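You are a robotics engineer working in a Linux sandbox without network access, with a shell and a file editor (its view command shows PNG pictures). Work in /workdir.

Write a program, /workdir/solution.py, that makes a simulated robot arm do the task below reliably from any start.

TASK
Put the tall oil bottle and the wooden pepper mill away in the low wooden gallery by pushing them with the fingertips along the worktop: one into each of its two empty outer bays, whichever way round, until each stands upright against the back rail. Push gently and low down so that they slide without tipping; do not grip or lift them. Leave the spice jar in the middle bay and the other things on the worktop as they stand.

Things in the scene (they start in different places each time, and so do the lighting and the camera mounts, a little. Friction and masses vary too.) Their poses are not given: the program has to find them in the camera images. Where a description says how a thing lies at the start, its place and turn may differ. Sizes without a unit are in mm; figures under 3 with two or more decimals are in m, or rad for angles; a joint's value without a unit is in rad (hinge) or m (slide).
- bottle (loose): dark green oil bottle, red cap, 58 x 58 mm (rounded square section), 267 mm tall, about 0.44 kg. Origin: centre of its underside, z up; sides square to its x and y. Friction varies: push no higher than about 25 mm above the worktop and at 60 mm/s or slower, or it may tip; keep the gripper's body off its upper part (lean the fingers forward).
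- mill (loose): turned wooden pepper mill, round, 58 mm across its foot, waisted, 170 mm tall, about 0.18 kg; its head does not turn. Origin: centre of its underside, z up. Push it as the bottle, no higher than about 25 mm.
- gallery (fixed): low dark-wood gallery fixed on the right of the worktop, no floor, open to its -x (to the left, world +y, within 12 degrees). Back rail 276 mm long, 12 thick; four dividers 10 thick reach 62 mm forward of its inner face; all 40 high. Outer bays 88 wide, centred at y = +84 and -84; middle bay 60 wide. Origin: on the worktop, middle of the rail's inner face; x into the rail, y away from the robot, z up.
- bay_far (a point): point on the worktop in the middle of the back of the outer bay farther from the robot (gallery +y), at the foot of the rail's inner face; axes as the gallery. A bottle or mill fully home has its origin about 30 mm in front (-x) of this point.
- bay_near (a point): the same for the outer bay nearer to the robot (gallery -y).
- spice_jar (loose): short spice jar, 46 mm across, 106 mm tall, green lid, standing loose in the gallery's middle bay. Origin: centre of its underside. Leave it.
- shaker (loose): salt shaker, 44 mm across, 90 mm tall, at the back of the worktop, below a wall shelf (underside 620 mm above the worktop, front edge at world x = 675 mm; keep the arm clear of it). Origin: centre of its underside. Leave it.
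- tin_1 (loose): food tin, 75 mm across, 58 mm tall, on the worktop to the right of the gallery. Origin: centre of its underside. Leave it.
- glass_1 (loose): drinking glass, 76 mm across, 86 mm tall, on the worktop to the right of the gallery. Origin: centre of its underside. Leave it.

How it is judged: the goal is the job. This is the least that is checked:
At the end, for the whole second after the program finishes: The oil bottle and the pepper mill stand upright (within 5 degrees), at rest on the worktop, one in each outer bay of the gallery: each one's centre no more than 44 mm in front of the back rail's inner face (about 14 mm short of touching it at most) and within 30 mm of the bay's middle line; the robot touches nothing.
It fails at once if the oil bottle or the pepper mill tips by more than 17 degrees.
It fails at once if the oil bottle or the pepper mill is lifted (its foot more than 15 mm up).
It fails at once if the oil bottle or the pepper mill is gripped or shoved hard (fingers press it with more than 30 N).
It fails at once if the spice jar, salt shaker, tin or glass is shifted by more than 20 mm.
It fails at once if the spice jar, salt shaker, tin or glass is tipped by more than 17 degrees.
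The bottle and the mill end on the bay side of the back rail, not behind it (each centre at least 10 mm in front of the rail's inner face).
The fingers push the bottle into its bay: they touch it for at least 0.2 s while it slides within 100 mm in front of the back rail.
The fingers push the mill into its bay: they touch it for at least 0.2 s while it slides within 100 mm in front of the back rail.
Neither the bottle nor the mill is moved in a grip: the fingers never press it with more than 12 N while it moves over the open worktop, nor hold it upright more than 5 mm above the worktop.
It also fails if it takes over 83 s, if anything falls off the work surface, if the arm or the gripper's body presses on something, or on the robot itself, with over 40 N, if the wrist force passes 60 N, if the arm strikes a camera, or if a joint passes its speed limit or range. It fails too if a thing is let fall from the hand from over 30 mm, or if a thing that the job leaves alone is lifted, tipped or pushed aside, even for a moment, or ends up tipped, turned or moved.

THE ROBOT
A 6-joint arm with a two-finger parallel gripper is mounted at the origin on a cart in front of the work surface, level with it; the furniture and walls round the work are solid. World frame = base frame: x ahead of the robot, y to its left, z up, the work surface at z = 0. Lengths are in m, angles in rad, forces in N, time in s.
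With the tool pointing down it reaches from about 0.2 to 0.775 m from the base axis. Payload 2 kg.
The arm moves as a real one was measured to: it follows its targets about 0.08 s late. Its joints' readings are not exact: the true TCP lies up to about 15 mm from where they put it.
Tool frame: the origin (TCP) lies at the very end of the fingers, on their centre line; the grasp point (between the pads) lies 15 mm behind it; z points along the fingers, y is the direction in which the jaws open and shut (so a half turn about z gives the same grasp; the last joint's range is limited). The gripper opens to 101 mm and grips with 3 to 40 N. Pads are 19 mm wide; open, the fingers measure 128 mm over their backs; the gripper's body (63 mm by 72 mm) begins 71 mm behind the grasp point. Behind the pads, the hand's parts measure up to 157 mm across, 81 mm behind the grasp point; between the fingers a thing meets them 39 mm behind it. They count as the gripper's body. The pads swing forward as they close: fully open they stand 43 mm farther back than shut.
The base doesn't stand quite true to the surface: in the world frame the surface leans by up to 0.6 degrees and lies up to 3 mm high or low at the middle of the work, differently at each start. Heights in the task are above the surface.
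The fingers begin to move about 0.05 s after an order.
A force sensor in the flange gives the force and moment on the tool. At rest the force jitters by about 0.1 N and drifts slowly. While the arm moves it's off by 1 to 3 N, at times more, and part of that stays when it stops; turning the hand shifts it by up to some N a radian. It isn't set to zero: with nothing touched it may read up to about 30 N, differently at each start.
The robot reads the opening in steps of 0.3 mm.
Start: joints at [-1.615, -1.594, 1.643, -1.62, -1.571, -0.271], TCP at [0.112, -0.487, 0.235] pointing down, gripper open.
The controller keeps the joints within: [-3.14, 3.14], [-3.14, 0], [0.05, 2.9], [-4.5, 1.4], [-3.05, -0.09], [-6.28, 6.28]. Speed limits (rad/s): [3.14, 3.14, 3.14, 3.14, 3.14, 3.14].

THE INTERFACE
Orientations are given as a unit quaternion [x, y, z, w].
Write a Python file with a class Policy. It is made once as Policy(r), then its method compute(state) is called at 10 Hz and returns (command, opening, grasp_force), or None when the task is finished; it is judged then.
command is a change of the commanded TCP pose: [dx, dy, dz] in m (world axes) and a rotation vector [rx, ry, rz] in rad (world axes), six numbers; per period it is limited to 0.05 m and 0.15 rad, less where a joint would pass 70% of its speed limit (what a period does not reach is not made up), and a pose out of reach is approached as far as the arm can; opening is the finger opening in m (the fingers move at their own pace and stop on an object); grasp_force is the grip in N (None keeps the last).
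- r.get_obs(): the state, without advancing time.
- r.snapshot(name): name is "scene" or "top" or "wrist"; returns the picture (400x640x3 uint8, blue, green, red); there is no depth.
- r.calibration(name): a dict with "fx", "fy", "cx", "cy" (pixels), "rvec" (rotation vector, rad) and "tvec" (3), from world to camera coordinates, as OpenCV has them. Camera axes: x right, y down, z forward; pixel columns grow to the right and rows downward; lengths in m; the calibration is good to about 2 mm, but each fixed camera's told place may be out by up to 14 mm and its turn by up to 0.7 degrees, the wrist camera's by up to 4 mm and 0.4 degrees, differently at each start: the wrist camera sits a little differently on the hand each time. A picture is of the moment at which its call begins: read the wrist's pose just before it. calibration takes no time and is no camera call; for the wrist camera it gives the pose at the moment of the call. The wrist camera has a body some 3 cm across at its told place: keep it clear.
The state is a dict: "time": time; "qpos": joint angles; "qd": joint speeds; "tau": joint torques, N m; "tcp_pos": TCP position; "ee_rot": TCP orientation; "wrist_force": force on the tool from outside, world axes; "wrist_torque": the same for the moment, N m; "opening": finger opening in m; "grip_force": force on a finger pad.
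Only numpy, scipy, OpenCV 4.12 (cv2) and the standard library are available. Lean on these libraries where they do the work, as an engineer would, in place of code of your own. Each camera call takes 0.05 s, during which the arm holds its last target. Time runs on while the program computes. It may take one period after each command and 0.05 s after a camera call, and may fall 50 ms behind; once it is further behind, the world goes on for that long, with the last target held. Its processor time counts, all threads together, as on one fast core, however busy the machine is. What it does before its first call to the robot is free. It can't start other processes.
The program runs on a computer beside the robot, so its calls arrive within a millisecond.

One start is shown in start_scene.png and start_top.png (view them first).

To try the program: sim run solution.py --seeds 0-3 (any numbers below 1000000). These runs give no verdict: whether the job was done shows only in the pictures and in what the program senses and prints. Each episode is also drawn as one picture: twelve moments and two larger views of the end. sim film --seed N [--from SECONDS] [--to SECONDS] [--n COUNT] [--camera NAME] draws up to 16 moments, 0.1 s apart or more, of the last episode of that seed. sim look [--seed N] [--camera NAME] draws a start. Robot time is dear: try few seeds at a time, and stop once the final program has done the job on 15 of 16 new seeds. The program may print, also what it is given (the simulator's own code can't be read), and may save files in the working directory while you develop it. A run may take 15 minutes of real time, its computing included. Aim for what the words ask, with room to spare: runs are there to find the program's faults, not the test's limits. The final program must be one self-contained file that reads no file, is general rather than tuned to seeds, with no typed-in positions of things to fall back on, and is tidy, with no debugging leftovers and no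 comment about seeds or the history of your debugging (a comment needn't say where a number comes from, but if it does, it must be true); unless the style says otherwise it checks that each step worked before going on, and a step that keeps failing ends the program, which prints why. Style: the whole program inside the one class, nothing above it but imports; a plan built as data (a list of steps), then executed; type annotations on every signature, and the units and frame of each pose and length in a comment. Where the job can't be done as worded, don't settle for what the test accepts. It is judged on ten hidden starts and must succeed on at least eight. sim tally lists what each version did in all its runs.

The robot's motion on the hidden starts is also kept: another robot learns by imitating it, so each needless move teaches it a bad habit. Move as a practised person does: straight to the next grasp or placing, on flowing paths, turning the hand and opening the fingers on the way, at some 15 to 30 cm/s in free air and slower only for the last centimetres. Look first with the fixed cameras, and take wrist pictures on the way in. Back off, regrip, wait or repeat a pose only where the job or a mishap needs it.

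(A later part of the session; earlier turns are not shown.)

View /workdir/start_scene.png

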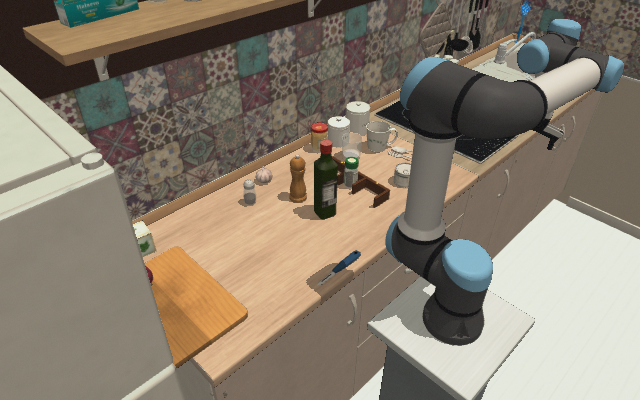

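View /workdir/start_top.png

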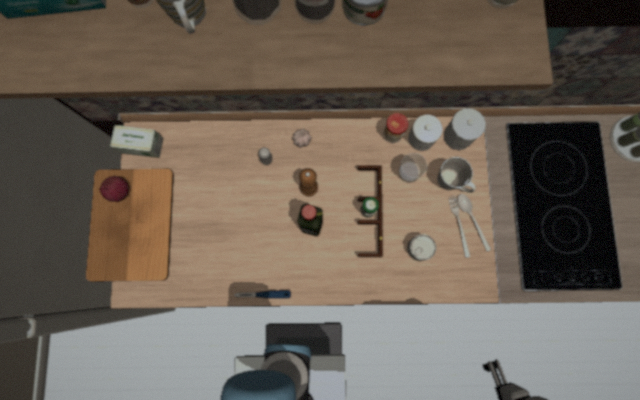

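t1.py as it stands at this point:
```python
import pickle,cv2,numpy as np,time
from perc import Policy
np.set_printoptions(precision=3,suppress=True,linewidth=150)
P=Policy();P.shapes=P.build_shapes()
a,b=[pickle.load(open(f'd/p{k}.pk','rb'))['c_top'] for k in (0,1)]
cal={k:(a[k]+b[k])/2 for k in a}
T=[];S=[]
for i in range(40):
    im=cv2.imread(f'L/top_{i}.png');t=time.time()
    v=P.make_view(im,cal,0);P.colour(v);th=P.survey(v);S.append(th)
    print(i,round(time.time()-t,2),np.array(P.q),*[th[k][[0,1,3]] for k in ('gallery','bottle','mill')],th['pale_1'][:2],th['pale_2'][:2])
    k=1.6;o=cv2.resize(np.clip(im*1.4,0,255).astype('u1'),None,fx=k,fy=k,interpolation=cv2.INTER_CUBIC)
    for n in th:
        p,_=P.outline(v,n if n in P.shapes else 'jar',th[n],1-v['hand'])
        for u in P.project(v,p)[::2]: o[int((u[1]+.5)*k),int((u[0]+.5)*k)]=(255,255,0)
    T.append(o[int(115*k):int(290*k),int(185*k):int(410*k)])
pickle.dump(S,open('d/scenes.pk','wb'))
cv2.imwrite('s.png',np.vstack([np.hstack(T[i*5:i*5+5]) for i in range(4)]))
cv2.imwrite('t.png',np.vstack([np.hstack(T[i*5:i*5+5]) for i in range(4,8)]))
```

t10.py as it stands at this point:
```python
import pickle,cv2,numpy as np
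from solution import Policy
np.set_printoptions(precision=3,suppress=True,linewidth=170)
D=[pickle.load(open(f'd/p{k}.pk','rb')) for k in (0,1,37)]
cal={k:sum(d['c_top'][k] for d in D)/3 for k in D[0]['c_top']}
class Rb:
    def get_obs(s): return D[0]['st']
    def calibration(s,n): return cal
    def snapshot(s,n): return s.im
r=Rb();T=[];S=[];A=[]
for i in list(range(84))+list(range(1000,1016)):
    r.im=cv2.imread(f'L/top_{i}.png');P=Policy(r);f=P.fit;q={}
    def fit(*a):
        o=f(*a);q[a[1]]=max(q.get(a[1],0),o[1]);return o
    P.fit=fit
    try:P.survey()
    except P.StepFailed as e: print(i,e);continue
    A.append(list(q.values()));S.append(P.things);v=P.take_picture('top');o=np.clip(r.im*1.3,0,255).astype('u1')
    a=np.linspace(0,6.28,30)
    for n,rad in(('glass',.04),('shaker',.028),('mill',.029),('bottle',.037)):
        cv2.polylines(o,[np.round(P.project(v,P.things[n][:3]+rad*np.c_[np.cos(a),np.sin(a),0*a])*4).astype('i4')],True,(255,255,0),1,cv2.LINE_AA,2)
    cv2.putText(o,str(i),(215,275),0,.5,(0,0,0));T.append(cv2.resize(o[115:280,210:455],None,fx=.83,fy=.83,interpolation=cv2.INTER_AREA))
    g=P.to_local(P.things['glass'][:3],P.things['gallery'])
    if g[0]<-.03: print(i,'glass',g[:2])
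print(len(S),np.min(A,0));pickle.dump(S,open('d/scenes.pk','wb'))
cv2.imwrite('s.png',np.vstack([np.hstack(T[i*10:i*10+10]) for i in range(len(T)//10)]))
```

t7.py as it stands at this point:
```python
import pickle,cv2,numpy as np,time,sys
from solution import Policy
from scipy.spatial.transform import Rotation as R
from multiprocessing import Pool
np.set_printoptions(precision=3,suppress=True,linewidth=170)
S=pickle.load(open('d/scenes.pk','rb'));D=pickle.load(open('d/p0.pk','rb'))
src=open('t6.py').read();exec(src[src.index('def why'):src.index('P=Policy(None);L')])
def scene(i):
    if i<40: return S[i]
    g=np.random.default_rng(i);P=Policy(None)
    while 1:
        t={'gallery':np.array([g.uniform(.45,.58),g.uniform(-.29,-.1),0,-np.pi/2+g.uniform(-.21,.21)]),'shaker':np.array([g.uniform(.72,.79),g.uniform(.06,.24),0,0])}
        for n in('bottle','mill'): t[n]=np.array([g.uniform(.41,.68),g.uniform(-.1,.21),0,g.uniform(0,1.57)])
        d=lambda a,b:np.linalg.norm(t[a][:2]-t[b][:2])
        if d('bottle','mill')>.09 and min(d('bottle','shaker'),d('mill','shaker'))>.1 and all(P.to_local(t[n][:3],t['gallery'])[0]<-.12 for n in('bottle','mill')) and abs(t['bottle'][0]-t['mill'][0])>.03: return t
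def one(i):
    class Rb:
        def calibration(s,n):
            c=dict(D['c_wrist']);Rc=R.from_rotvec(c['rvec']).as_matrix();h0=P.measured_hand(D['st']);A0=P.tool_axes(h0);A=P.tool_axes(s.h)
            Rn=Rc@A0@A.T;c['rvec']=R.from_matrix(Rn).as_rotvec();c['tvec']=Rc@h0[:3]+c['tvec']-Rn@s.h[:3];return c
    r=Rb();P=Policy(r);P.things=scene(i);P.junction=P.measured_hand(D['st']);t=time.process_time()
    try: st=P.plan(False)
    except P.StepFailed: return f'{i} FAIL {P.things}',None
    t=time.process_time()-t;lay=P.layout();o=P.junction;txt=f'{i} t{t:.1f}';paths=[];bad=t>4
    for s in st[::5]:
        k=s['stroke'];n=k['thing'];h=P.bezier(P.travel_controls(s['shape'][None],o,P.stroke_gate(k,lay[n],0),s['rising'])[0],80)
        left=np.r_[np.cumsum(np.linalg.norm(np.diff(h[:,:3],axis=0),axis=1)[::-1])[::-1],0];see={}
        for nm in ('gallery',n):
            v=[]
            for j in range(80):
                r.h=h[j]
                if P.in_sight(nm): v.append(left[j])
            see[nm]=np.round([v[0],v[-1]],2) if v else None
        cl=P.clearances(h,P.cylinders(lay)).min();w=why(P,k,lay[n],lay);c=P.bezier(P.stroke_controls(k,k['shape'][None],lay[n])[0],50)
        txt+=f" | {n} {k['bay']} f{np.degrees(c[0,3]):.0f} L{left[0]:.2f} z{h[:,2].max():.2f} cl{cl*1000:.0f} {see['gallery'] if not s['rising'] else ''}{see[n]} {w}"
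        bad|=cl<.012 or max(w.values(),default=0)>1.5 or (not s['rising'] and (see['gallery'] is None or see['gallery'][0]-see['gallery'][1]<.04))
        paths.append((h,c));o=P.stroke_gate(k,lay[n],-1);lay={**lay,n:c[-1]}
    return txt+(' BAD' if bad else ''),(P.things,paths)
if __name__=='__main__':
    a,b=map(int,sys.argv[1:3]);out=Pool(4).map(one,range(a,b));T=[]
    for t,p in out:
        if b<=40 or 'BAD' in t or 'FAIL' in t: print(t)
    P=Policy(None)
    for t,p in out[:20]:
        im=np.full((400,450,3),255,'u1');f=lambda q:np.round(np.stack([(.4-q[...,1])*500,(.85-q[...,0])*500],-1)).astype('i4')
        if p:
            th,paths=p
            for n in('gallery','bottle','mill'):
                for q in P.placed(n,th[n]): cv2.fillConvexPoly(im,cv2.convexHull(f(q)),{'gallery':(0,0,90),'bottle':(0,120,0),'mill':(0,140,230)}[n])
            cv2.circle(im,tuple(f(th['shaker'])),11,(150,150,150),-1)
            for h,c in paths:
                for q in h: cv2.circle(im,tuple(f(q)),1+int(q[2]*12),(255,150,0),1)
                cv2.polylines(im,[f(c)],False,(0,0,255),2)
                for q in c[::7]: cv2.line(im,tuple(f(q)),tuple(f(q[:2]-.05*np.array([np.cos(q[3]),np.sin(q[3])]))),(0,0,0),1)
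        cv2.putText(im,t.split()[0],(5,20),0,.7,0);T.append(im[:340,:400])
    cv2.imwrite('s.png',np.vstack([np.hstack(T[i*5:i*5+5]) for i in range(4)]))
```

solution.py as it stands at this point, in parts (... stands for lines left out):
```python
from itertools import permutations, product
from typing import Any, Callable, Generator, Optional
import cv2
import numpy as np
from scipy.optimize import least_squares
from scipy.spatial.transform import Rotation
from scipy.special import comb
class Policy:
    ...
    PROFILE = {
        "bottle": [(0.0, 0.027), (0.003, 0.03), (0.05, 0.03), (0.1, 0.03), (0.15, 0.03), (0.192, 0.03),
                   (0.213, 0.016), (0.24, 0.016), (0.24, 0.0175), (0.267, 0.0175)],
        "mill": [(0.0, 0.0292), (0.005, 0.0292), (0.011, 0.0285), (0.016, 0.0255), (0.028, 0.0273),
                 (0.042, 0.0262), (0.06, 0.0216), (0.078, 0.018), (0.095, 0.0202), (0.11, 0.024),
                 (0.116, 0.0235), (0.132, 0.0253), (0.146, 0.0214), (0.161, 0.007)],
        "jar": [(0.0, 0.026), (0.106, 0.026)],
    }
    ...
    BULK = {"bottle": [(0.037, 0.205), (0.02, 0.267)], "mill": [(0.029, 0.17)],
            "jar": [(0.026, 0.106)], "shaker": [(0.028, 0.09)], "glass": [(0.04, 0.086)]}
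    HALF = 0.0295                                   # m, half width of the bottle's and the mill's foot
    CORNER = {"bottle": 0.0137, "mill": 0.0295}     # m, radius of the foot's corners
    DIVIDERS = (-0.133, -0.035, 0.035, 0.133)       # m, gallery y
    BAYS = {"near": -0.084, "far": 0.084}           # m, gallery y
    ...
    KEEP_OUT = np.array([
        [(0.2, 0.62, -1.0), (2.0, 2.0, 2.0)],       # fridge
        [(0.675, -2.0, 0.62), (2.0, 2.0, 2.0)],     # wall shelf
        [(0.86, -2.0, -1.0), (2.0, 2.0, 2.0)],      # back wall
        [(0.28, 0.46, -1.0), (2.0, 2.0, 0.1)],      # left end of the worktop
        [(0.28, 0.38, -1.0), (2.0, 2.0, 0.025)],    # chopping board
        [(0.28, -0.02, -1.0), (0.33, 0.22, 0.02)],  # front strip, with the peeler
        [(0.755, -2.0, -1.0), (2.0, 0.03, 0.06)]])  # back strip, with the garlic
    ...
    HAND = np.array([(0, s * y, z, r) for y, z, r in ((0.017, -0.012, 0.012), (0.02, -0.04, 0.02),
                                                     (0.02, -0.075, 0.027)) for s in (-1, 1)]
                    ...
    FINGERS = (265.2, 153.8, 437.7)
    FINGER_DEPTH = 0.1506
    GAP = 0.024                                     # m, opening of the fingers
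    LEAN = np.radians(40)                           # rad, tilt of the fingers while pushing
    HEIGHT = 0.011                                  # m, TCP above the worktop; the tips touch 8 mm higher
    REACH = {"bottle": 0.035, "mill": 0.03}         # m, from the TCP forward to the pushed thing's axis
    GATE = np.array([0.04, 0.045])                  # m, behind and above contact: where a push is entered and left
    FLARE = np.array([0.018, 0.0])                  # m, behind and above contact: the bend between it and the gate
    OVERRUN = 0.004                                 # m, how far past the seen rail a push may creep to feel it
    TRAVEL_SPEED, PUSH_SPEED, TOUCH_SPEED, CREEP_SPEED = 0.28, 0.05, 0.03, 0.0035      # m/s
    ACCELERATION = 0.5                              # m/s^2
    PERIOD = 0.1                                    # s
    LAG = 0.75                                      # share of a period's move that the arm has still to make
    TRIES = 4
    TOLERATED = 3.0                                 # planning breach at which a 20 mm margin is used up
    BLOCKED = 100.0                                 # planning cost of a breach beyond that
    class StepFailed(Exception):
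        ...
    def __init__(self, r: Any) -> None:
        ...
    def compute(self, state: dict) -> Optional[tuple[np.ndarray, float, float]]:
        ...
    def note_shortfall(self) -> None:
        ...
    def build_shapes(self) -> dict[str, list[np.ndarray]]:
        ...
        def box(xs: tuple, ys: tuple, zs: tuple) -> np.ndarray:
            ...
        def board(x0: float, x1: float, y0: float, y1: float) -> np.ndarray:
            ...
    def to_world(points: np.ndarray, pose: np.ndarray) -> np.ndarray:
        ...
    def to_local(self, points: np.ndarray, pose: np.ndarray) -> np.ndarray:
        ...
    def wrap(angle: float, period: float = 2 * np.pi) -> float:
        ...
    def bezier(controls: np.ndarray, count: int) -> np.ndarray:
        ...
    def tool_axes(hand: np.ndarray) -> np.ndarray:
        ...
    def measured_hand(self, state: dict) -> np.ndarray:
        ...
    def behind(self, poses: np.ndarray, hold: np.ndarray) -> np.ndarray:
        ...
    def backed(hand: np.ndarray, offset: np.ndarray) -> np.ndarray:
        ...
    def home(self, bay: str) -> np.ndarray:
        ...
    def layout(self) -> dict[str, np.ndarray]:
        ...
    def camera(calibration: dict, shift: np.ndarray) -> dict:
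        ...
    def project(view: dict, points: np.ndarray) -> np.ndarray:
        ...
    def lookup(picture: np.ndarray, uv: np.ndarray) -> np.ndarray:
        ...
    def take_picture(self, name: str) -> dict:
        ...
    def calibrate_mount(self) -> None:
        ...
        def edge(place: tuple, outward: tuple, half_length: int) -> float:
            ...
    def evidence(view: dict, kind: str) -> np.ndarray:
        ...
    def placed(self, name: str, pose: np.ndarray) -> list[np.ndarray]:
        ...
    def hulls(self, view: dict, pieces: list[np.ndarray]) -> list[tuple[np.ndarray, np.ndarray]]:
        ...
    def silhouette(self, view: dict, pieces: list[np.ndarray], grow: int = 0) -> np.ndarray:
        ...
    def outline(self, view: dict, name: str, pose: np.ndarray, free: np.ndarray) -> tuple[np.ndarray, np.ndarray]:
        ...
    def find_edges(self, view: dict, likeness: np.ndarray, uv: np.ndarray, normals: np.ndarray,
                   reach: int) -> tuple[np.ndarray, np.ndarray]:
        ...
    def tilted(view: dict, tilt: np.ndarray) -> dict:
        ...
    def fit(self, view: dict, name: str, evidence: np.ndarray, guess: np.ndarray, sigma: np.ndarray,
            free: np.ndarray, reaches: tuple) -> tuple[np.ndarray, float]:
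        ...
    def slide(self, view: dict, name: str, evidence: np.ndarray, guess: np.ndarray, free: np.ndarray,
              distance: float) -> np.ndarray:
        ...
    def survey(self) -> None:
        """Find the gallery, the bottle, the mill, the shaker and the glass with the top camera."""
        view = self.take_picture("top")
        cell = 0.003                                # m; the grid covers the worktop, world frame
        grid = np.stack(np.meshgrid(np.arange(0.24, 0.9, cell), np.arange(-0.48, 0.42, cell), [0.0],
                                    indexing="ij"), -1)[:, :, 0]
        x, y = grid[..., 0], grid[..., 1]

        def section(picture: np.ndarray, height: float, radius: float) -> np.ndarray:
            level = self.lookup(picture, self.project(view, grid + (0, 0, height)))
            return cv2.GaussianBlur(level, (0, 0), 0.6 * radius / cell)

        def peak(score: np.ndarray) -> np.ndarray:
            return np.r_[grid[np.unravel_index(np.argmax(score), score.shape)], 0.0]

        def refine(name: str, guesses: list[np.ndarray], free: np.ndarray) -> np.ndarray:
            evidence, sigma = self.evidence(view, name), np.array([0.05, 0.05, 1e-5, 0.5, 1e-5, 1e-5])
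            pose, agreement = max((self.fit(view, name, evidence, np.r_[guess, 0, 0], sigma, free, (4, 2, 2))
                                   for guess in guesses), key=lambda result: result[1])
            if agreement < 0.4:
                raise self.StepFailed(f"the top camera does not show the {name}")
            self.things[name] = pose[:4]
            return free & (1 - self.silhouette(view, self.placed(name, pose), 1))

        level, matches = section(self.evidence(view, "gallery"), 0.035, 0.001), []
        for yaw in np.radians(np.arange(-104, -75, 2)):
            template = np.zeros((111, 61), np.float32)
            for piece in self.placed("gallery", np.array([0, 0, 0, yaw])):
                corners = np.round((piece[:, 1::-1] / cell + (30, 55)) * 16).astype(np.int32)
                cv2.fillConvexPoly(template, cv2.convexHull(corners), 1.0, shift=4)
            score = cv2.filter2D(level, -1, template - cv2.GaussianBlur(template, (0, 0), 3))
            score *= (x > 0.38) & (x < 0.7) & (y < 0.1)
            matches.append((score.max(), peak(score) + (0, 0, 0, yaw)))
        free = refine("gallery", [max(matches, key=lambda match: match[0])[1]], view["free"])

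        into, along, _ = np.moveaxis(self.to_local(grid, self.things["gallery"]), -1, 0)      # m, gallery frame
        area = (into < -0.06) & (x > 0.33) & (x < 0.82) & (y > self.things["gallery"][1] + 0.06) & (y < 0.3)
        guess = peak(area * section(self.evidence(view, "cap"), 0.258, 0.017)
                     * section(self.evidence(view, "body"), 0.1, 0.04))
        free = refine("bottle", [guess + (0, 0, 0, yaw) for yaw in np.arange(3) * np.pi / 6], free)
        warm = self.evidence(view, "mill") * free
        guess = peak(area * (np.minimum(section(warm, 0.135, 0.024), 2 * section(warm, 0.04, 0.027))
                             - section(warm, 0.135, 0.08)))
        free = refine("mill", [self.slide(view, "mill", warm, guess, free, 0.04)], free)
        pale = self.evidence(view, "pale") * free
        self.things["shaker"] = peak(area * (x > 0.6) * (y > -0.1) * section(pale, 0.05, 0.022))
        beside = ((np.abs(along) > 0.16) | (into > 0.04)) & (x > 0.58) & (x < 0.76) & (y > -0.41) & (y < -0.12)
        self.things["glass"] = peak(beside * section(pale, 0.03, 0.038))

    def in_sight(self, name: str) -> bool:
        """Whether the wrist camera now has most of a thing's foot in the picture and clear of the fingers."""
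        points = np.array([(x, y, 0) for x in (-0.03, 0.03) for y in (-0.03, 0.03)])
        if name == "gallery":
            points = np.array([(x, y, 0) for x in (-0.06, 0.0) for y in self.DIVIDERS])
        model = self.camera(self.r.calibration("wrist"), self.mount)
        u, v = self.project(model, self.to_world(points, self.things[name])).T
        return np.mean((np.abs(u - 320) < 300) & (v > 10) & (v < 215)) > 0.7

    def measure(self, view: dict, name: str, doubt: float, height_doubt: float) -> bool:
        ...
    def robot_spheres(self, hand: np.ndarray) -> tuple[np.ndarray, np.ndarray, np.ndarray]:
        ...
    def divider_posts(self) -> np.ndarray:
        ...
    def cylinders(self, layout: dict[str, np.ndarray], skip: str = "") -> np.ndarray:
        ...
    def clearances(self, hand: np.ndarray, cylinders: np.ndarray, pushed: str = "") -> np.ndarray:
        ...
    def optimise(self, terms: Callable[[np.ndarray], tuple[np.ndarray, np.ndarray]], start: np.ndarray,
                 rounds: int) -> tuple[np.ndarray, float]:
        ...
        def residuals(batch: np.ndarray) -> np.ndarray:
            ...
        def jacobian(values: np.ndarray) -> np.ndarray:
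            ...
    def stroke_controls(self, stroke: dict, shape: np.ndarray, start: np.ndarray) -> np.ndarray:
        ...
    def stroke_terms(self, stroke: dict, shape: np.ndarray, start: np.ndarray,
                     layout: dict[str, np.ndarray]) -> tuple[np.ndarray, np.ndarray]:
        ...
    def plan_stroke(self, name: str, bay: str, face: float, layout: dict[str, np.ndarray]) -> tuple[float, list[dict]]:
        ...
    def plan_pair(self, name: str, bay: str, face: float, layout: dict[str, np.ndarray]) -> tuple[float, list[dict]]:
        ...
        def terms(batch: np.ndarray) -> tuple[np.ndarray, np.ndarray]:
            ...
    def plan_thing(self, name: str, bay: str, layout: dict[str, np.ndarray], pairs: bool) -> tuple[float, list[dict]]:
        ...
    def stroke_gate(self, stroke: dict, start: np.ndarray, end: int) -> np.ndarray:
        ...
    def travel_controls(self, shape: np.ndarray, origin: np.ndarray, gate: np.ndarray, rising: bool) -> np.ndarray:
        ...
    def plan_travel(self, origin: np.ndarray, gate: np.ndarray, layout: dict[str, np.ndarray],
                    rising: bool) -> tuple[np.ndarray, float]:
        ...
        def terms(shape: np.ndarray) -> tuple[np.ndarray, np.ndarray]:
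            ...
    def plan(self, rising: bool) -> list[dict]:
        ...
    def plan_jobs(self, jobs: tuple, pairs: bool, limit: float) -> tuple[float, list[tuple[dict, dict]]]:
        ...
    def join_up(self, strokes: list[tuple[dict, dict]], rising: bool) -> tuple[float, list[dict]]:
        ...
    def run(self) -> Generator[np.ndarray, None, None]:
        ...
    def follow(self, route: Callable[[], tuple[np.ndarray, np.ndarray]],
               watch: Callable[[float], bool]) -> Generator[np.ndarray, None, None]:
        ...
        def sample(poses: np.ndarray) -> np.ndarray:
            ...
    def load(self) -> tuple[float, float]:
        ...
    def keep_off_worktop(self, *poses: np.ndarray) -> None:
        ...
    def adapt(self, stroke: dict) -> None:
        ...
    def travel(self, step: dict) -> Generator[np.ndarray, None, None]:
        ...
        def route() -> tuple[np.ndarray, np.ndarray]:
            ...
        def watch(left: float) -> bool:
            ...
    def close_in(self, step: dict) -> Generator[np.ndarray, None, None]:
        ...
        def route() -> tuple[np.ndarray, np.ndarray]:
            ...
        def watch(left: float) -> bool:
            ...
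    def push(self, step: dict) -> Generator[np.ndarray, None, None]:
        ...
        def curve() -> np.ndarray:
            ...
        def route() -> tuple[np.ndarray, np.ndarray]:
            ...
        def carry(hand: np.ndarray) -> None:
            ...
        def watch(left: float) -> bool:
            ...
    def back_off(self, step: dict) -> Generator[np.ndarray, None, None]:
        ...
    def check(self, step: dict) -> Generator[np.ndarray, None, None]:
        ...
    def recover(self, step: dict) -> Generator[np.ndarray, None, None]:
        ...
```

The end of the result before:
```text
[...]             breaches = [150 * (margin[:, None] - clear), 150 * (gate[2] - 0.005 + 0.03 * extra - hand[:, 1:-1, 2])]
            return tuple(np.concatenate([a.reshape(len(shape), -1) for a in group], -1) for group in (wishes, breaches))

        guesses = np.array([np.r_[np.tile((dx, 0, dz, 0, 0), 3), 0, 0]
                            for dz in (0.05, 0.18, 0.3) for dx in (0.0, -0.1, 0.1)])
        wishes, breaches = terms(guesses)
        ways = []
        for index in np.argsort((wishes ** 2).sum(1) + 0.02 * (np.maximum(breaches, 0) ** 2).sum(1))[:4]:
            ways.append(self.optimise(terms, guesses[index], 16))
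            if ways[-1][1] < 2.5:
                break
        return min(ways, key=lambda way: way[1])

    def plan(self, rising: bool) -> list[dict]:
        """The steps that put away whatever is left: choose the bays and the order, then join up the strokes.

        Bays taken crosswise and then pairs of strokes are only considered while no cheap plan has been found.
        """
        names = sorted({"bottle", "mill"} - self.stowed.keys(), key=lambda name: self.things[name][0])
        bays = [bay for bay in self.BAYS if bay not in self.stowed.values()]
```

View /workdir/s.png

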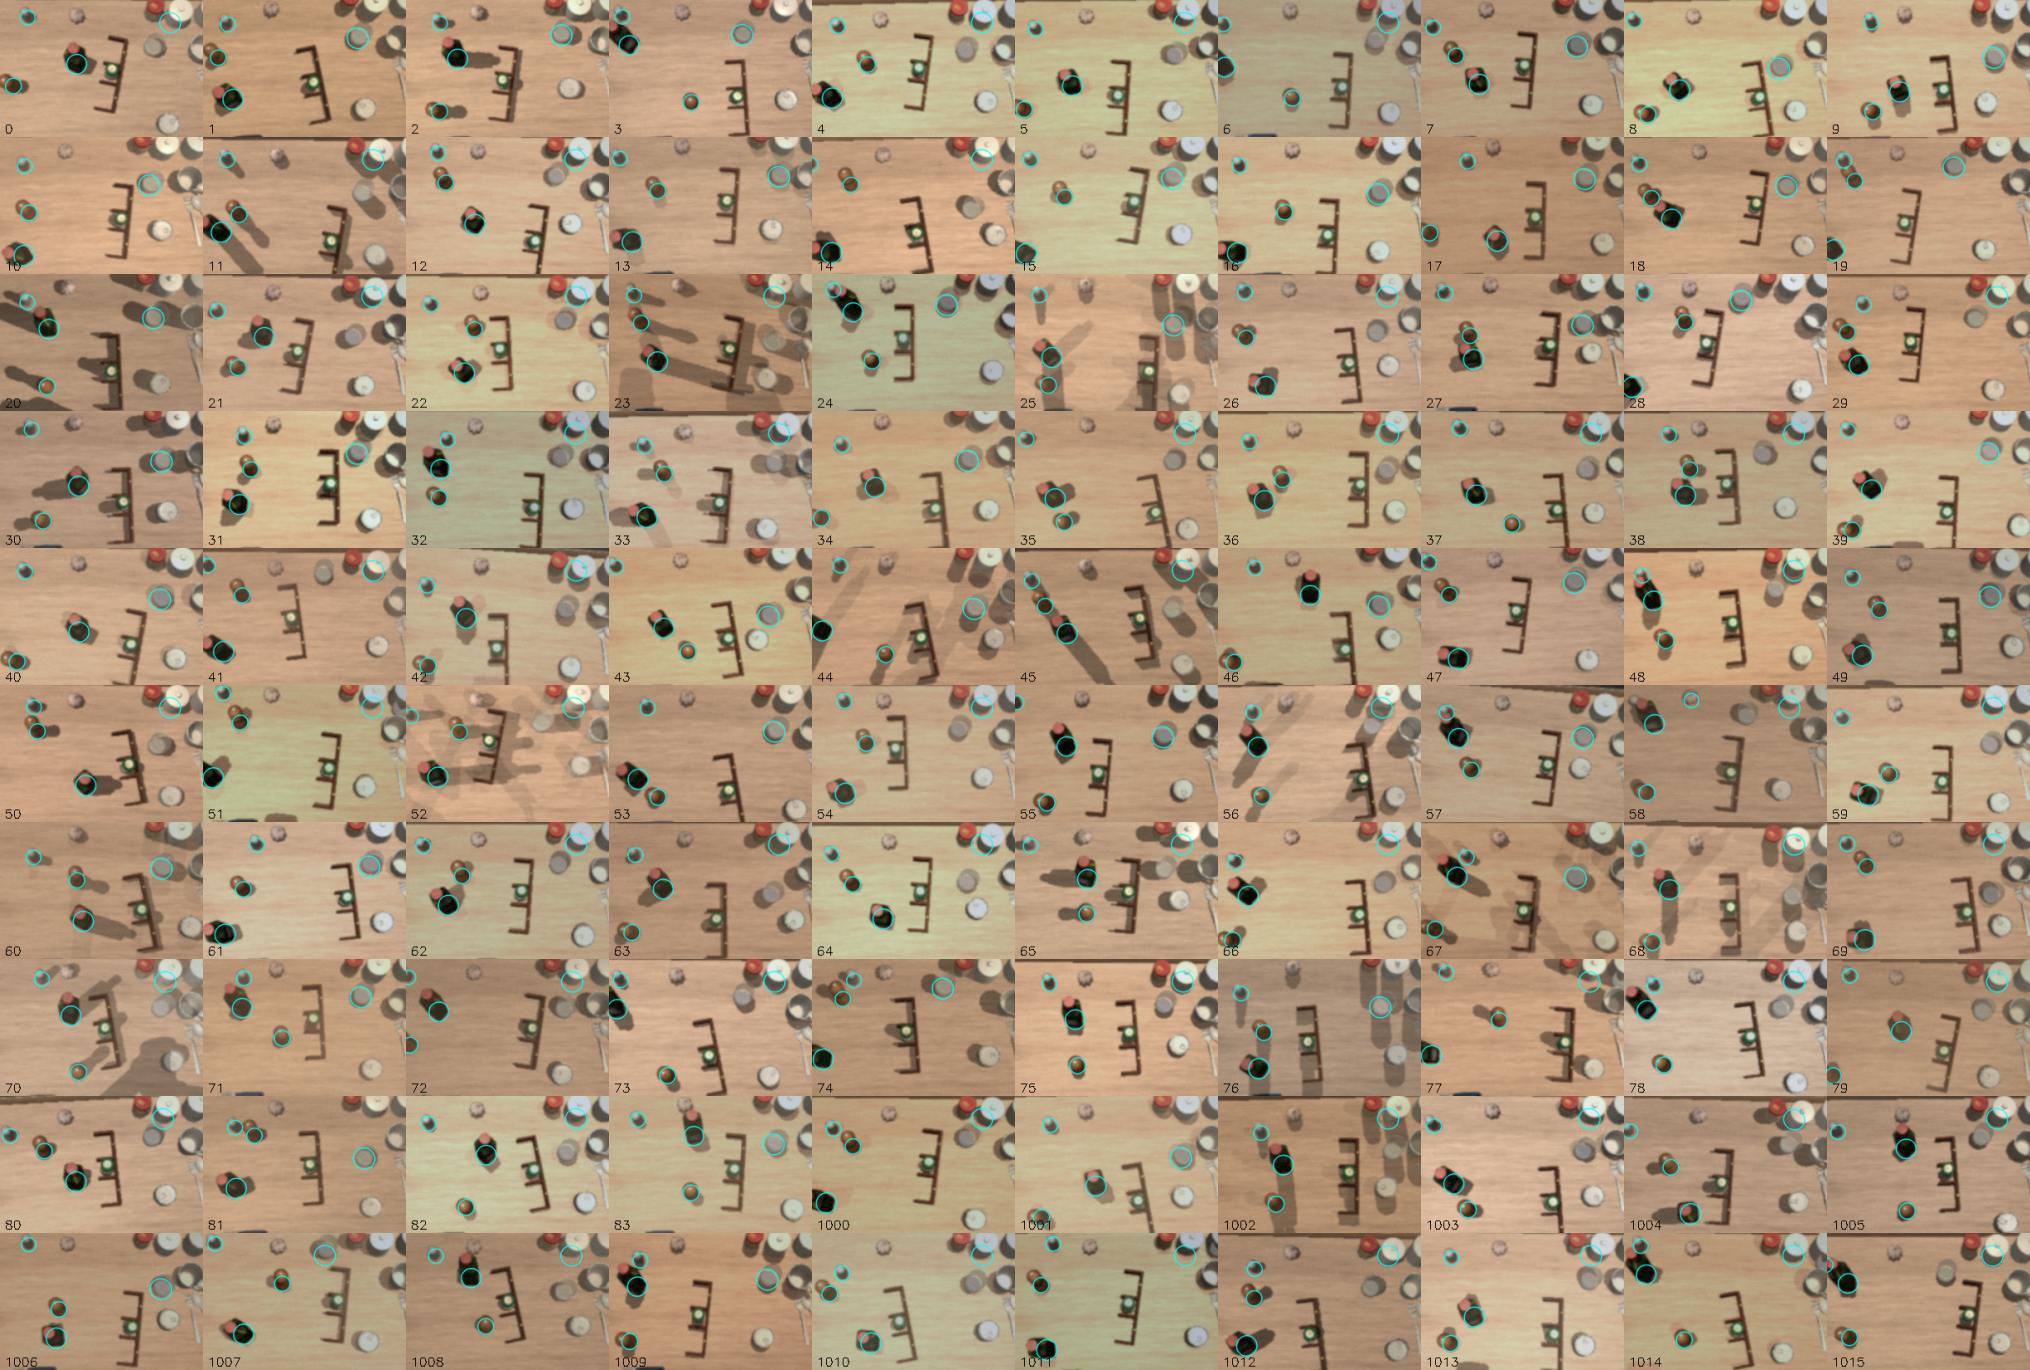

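```bash
cd /workdir && python3 - <<'E'
s=open('solution.py').read()
s=s.replace("""        beside = ((np.abs(along) > 0.16) | (into > 0.04)) & (x > 0.58) & (x < 0.76) & (y > -0.41) & (y < -0.12)
""","""        beside = ((np.abs(along) > 0.16) | (into > 0.04)) & (x > 0.58) & (x < 0.77) & (y > -0.41) & (y < -0.12)
        beside &= x - y < 1.07                      # not the corner with the canisters
""")
open('solution.py','w').write(s)
E
OMP_NUM_THREADS=1 python3 t10.py
```

View /workdir/s.png

```text
1007 glass [-0.086  0.195]
1015 glass [-0.128  0.161]
100 [0.783 0.847 0.699]
```

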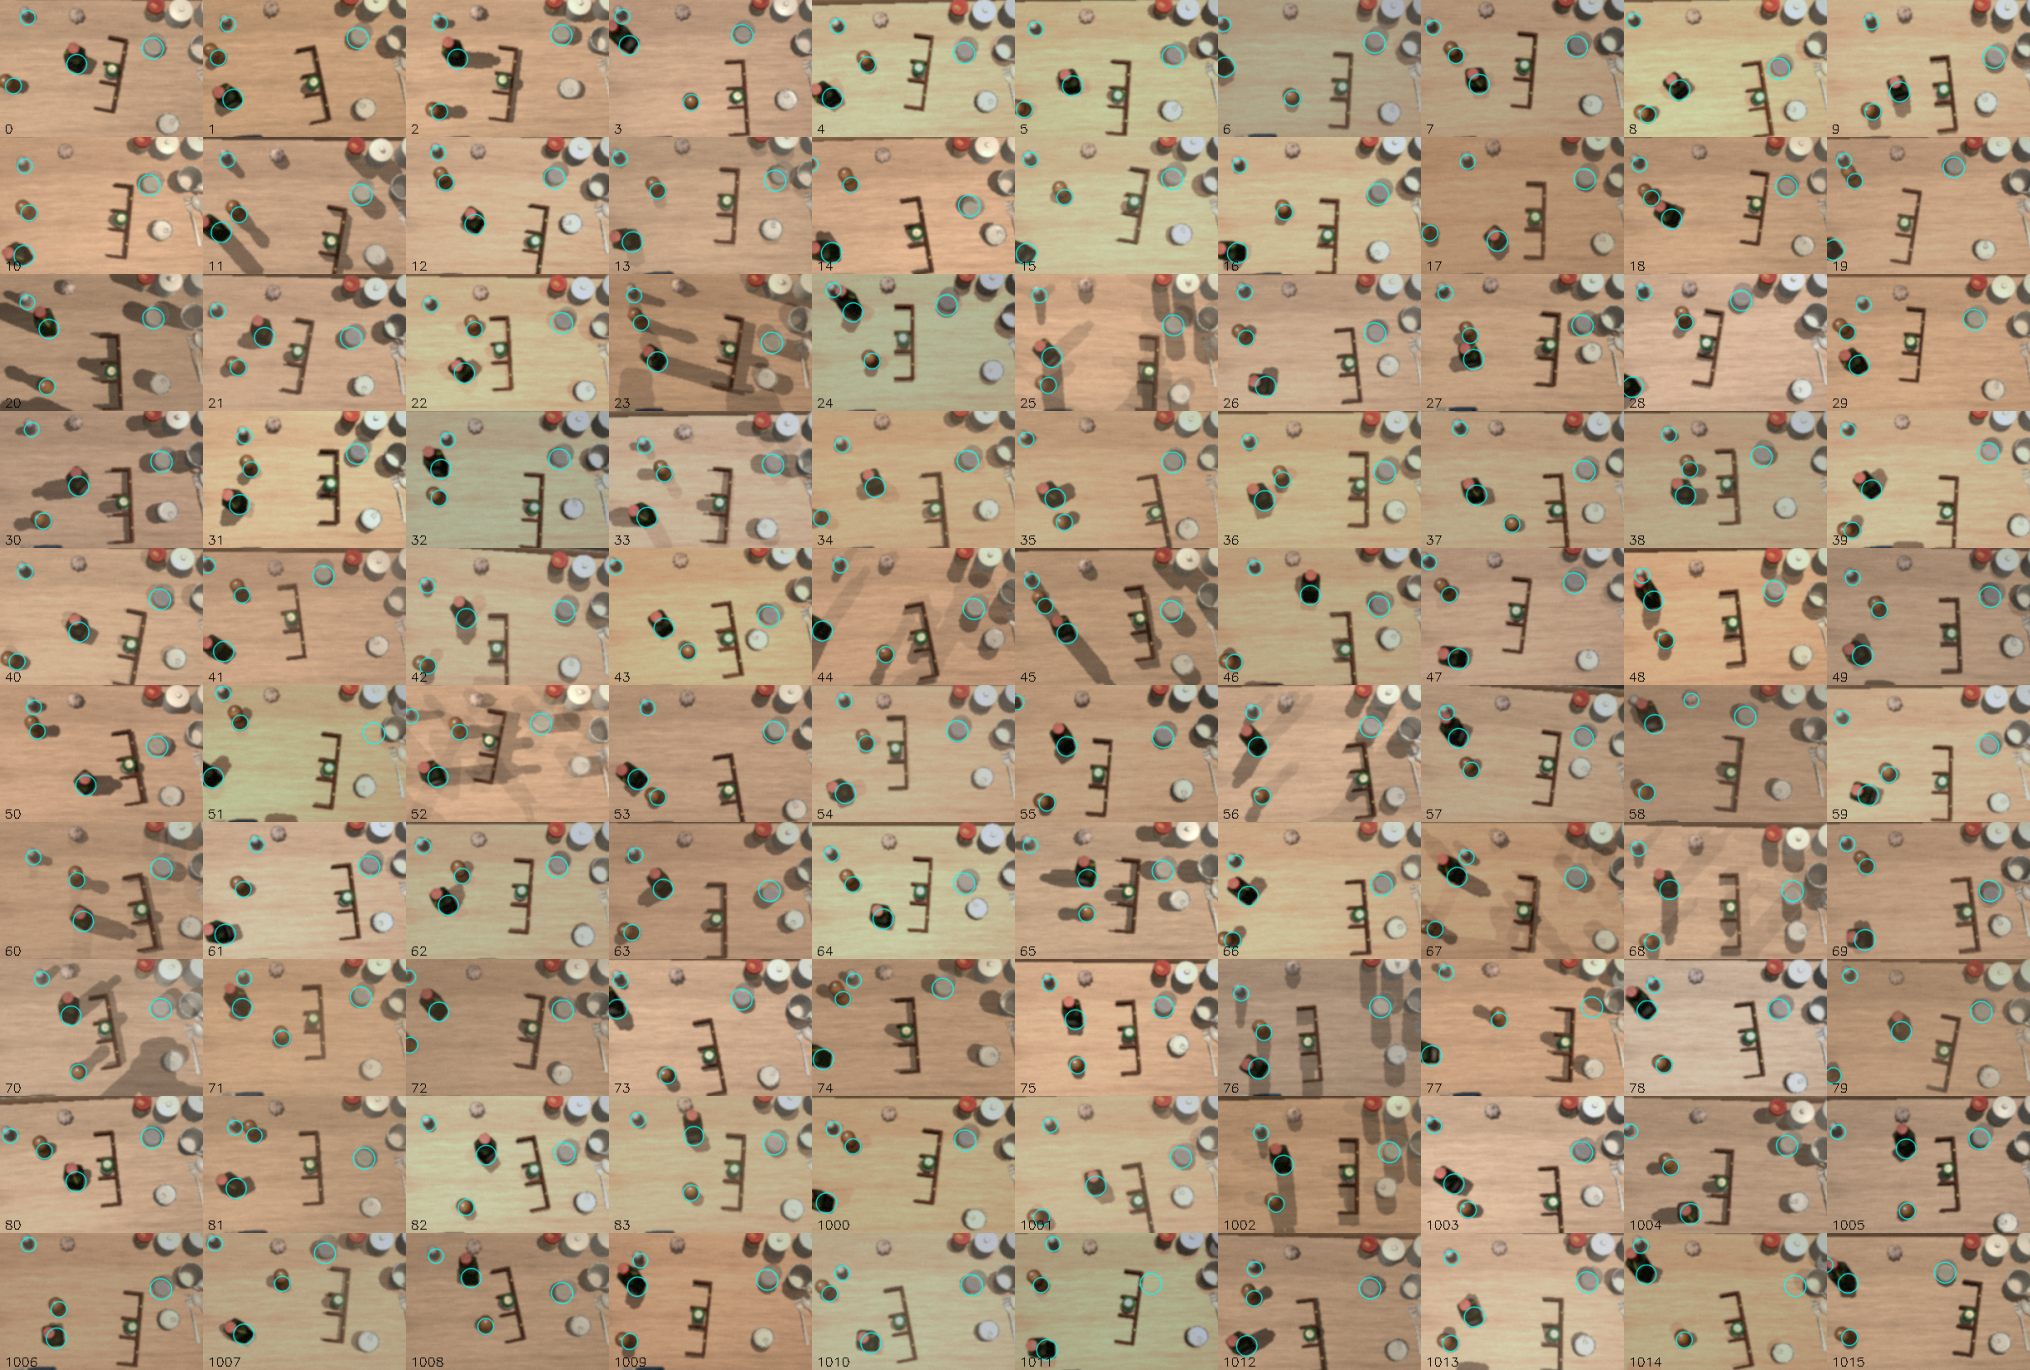

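```bash
cd /workdir && cat > t11.py <<'E'
import pickle,cv2,numpy as np
src=open('solution.py').read()
src=src.replace('''        self.things["glass"] = peak(''','''        self.dbg=((area * (x > 0.6) * (y > -0.1) * section(pale, 0.05, 0.022)).max(),(beside * section(pale, 0.03, 0.038)).max())
        self.things["glass"] = peak(''')
exec(src)
np.set_printoptions(precision=3,suppress=True,linewidth=170)
D=[pickle.load(open(f'd/p{k}.pk','rb')) for k in (0,1,37)]
cal={k:sum(d['c_top'][k] for d in D)/3 for k in D[0]['c_top']}
class Rb:
    def get_obs(s): return D[0]['st']
    def calibration(s,n): return cal
    def snapshot(s,n): return s.im
r=Rb();R=[]
for i in list(range(84))+list(range(1000,1016)):
    r.im=cv2.imread(f'L/top_{i}.png');P=Policy(r);P.survey();R.append((i,*P.dbg,*P.things['shaker'][:2],*P.things['glass'][:2]))
R=np.array(R);print(R[np.argsort(R[:,1])][:8]);print(R[np.argsort(R[:,2])][:10]);print(np.sort(R[:,3:],0)[[0,1,2,-3,-2,-1]])
T=[cv2.resize(cv2.imread(f'L/top_{i}.png')[90:290,170:490],None,fx=2,fy=2,interpolation=cv2.INTER_CUBIC) for i in (58,1015,51,1011,77,1014)]
cv2.imwrite('s.png',np.vstack([np.hstack(T[:3]),np.hstack(T[3:])]))
E
OMP_NUM_THREADS=1 python3 t11.py
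```

View /workdir/s.png

```text
[[   8.       0.063    0.122    0.765    0.198    0.582   -0.345]
 [1010.       0.063    0.079    0.69     0.12     0.645   -0.366]
 [  24.       0.063    0.079    0.783    0.156    0.726   -0.273]
 [   5.       0.065    0.117    0.732    0.156    0.627   -0.357]
 [  51.       0.066    0.015    0.813    0.162    0.66    -0.408]
 [  15.       0.066    0.094    0.759    0.177    0.684   -0.357]
 [1011.       0.068    0.024    0.804    0.093    0.651   -0.276]
 [  64.       0.069    0.078    0.72     0.162    0.609   -0.336]]
[[  51.       0.066    0.015    0.813    0.162    0.66    -0.408]
 [1014.       0.102    0.019    0.795    0.174    0.642   -0.408]
 [  77.       0.172    0.023    0.792    0.141    0.66    -0.408]
 [1011.       0.068    0.024    0.804    0.093    0.651   -0.276]
 [  64.       0.069    0.078    0.72     0.162    0.609   -0.336]
 [  24.       0.063    0.079    0.783    0.156    0.726   -0.273]
 [1010.       0.063    0.079    0.69     0.12     0.645   -0.366]
 [  32.       0.082    0.079    0.732    0.078    0.66    -0.342]
 [   6.       0.077    0.086    0.75     0.216    0.681   -0.354]
 [  82.       0.087    0.088    0.738    0.15     0.627   -0.36 ]]
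[[ 0.687 -0.018  0.582 -0.408]
 [ 0.69   0.033  0.582 -0.408]
 [ 0.69   0.06   0.582 -0.408]
 [ 0.804  0.231  0.738 -0.219]
 [ 0.804  0.24   0.744 -0.21 ]
 [ 0.813  0.24   0.768 -0.207]]
```

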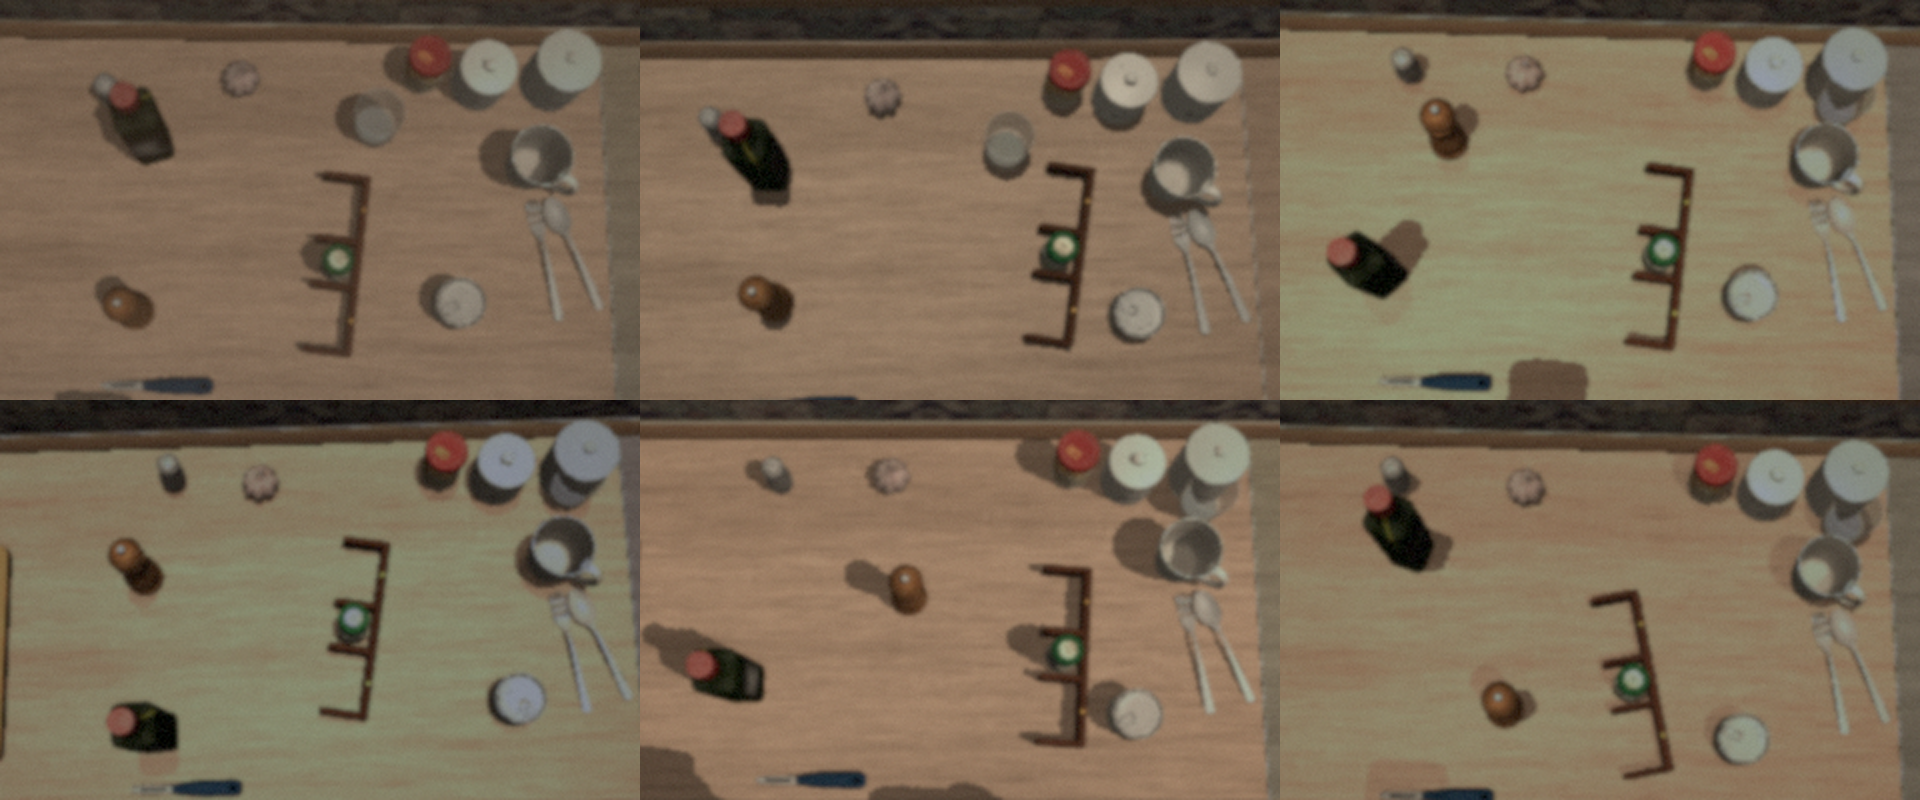

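```bash
cd /workdir && python3 - <<'E'
s=open('solution.py').read()
old=s[s.index('        self.things["shaker"] = peak('):s.index('    def in_sight')]
new='''        self.things["shaker"] = peak(area * (x > 0.6) * (y > 0.025) * section(pale, 0.05, 0.022))
        beside = ((np.abs(along) > 0.16) | (into > 0.04)) & (x > 0.58) & (x < 0.77) & (y > -0.41) & (y < -0.12)
        glassy = beside * (x - y < 1.07) * section(pale, 0.03, 0.038)       # short of the corner with the canisters
        if glassy.max() > 0.045:                    # else the glass stands farther right, out of the way
            self.things["glass"] = peak(glassy)

'''
open('solution.py','w').write(s.replace(old,new))
t=open('t10.py').read()
t=t.replace("        cv2.polylines(o","        if n in P.things: cv2.polylines(o").replace("g=P.to_local(P.things['glass'][:3],P.things['gallery'])","g=P.to_local(P.things.get('glass',P.things['gallery'])[:3],P.things['gallery'])\n    if i in(58,1015) or P.things['shaker'][1]<.06: print(i,'shaker',P.things['shaker'])")
open('t10.py','w').write(t)
E
awk 'length>120' solution.py; OMP_NUM_THREADS=1 python3 t10.py; sed -i 's/if i<40: return S\[i\]/if i<100: return S[i]/' t7.py; OMP_NUM_THREADS=1 python3 t7.py 0 100
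```

```text
58 shaker [0.774 0.195 0.    0.   ]
61 shaker [0.756 0.033 0.    0.   ]
1007 glass [-0.086  0.195]
1015 shaker [0.72 0.24 0.   0.  ]
1015 glass [-0.128  0.161]
100 [0.783 0.847 0.699]
0 t0.5 | bottle far f-26 L0.67 z0.23 cl35 None[0.23 0.  ] {} | mill near f-97 L0.46 z0.10 cl28 [0.05 0.  ] {} BAD
12 t1.7 | bottle near f-215 L0.67 z0.23 cl35 [0.13 0.11][0.1 0. ] {} | mill far f-112 L0.49 z0.10 cl24 [0.05 0.  ] {} BAD
14 t1.6 | bottle near f-76 L1.02 z0.36 cl32 None[0.07 0.  ] {'top_gate': 0.4} | mill far f-87 L0.41 z0.09 cl23 [0.04 0.  ] {} BAD
42 t4.1 | mill near f-93 L0.96 z0.36 cl32 [0.48 0.2 ][0.08 0.  ] {'front': 0.8} | bottle far f-139 L0.42 z0.09 cl7 [0.18 0.  ] {'shaker': 1.7, 'top': 0.6, 'shaker_gate': 1.0, 'wall_gate': 1.9, 'top_gate': 0.8} BAD
46 t11.9 | bottle near f-93 L0.76 z0.23 cl34 [0.35 0.12][0.09 0.  ] {'div': 2.4, 'things': 0.4, 'wall': 2.0, 'back': 1.9, 'top': 0.4, 'lev': 3.9, 'cone': 0.8} | mill far f-70 L0.46 z0.10 cl29 [0.06 0.  ] {} BAD
67 t2.6 | mill near f-95 L1.00 z0.36 cl32 [0.61 0.28][0.08 0.  ] {} | bottle far f-123 L0.49 z0.13 cl9 [0.12 0.  ] {'things': 0.4, 'top': 0.6, 'wall_gate': 1.1, 'outer_gate': 1.6, 'top_gate': 2.1} BAD
81 FAIL {'gallery': array([ 0.568, -0.194, -0.   , -1.516]), 'bottle': array([ 0.493,  0.104, -0.   ,  0.594]), 'mill': array([0.692, 0.041, 0.   , 0.106]), 'shaker': array([0.723, 0.114, 0.   , 0.   ]), 'glass': array([ 0.606, -0.369,  0.   ,  0.   ])}
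98 t8.4 | bottle far f-24 L0.92 z0.30 cl35 [0.63 0.21][0.32 0.  ] {'mill': 2.9, 'cone': 0.4} | bottle far f-106 L0.47 z0.10 cl1 [0.47 0.  ] {'div': 1.9, 'top': 0.6, 'outer_gate': 2.9, 'top_gate': 0.9, 'lev': 0.4} | mill near f-109 L0.22 z0.09 cl25 [0.06 0.  ] {} BAD
```

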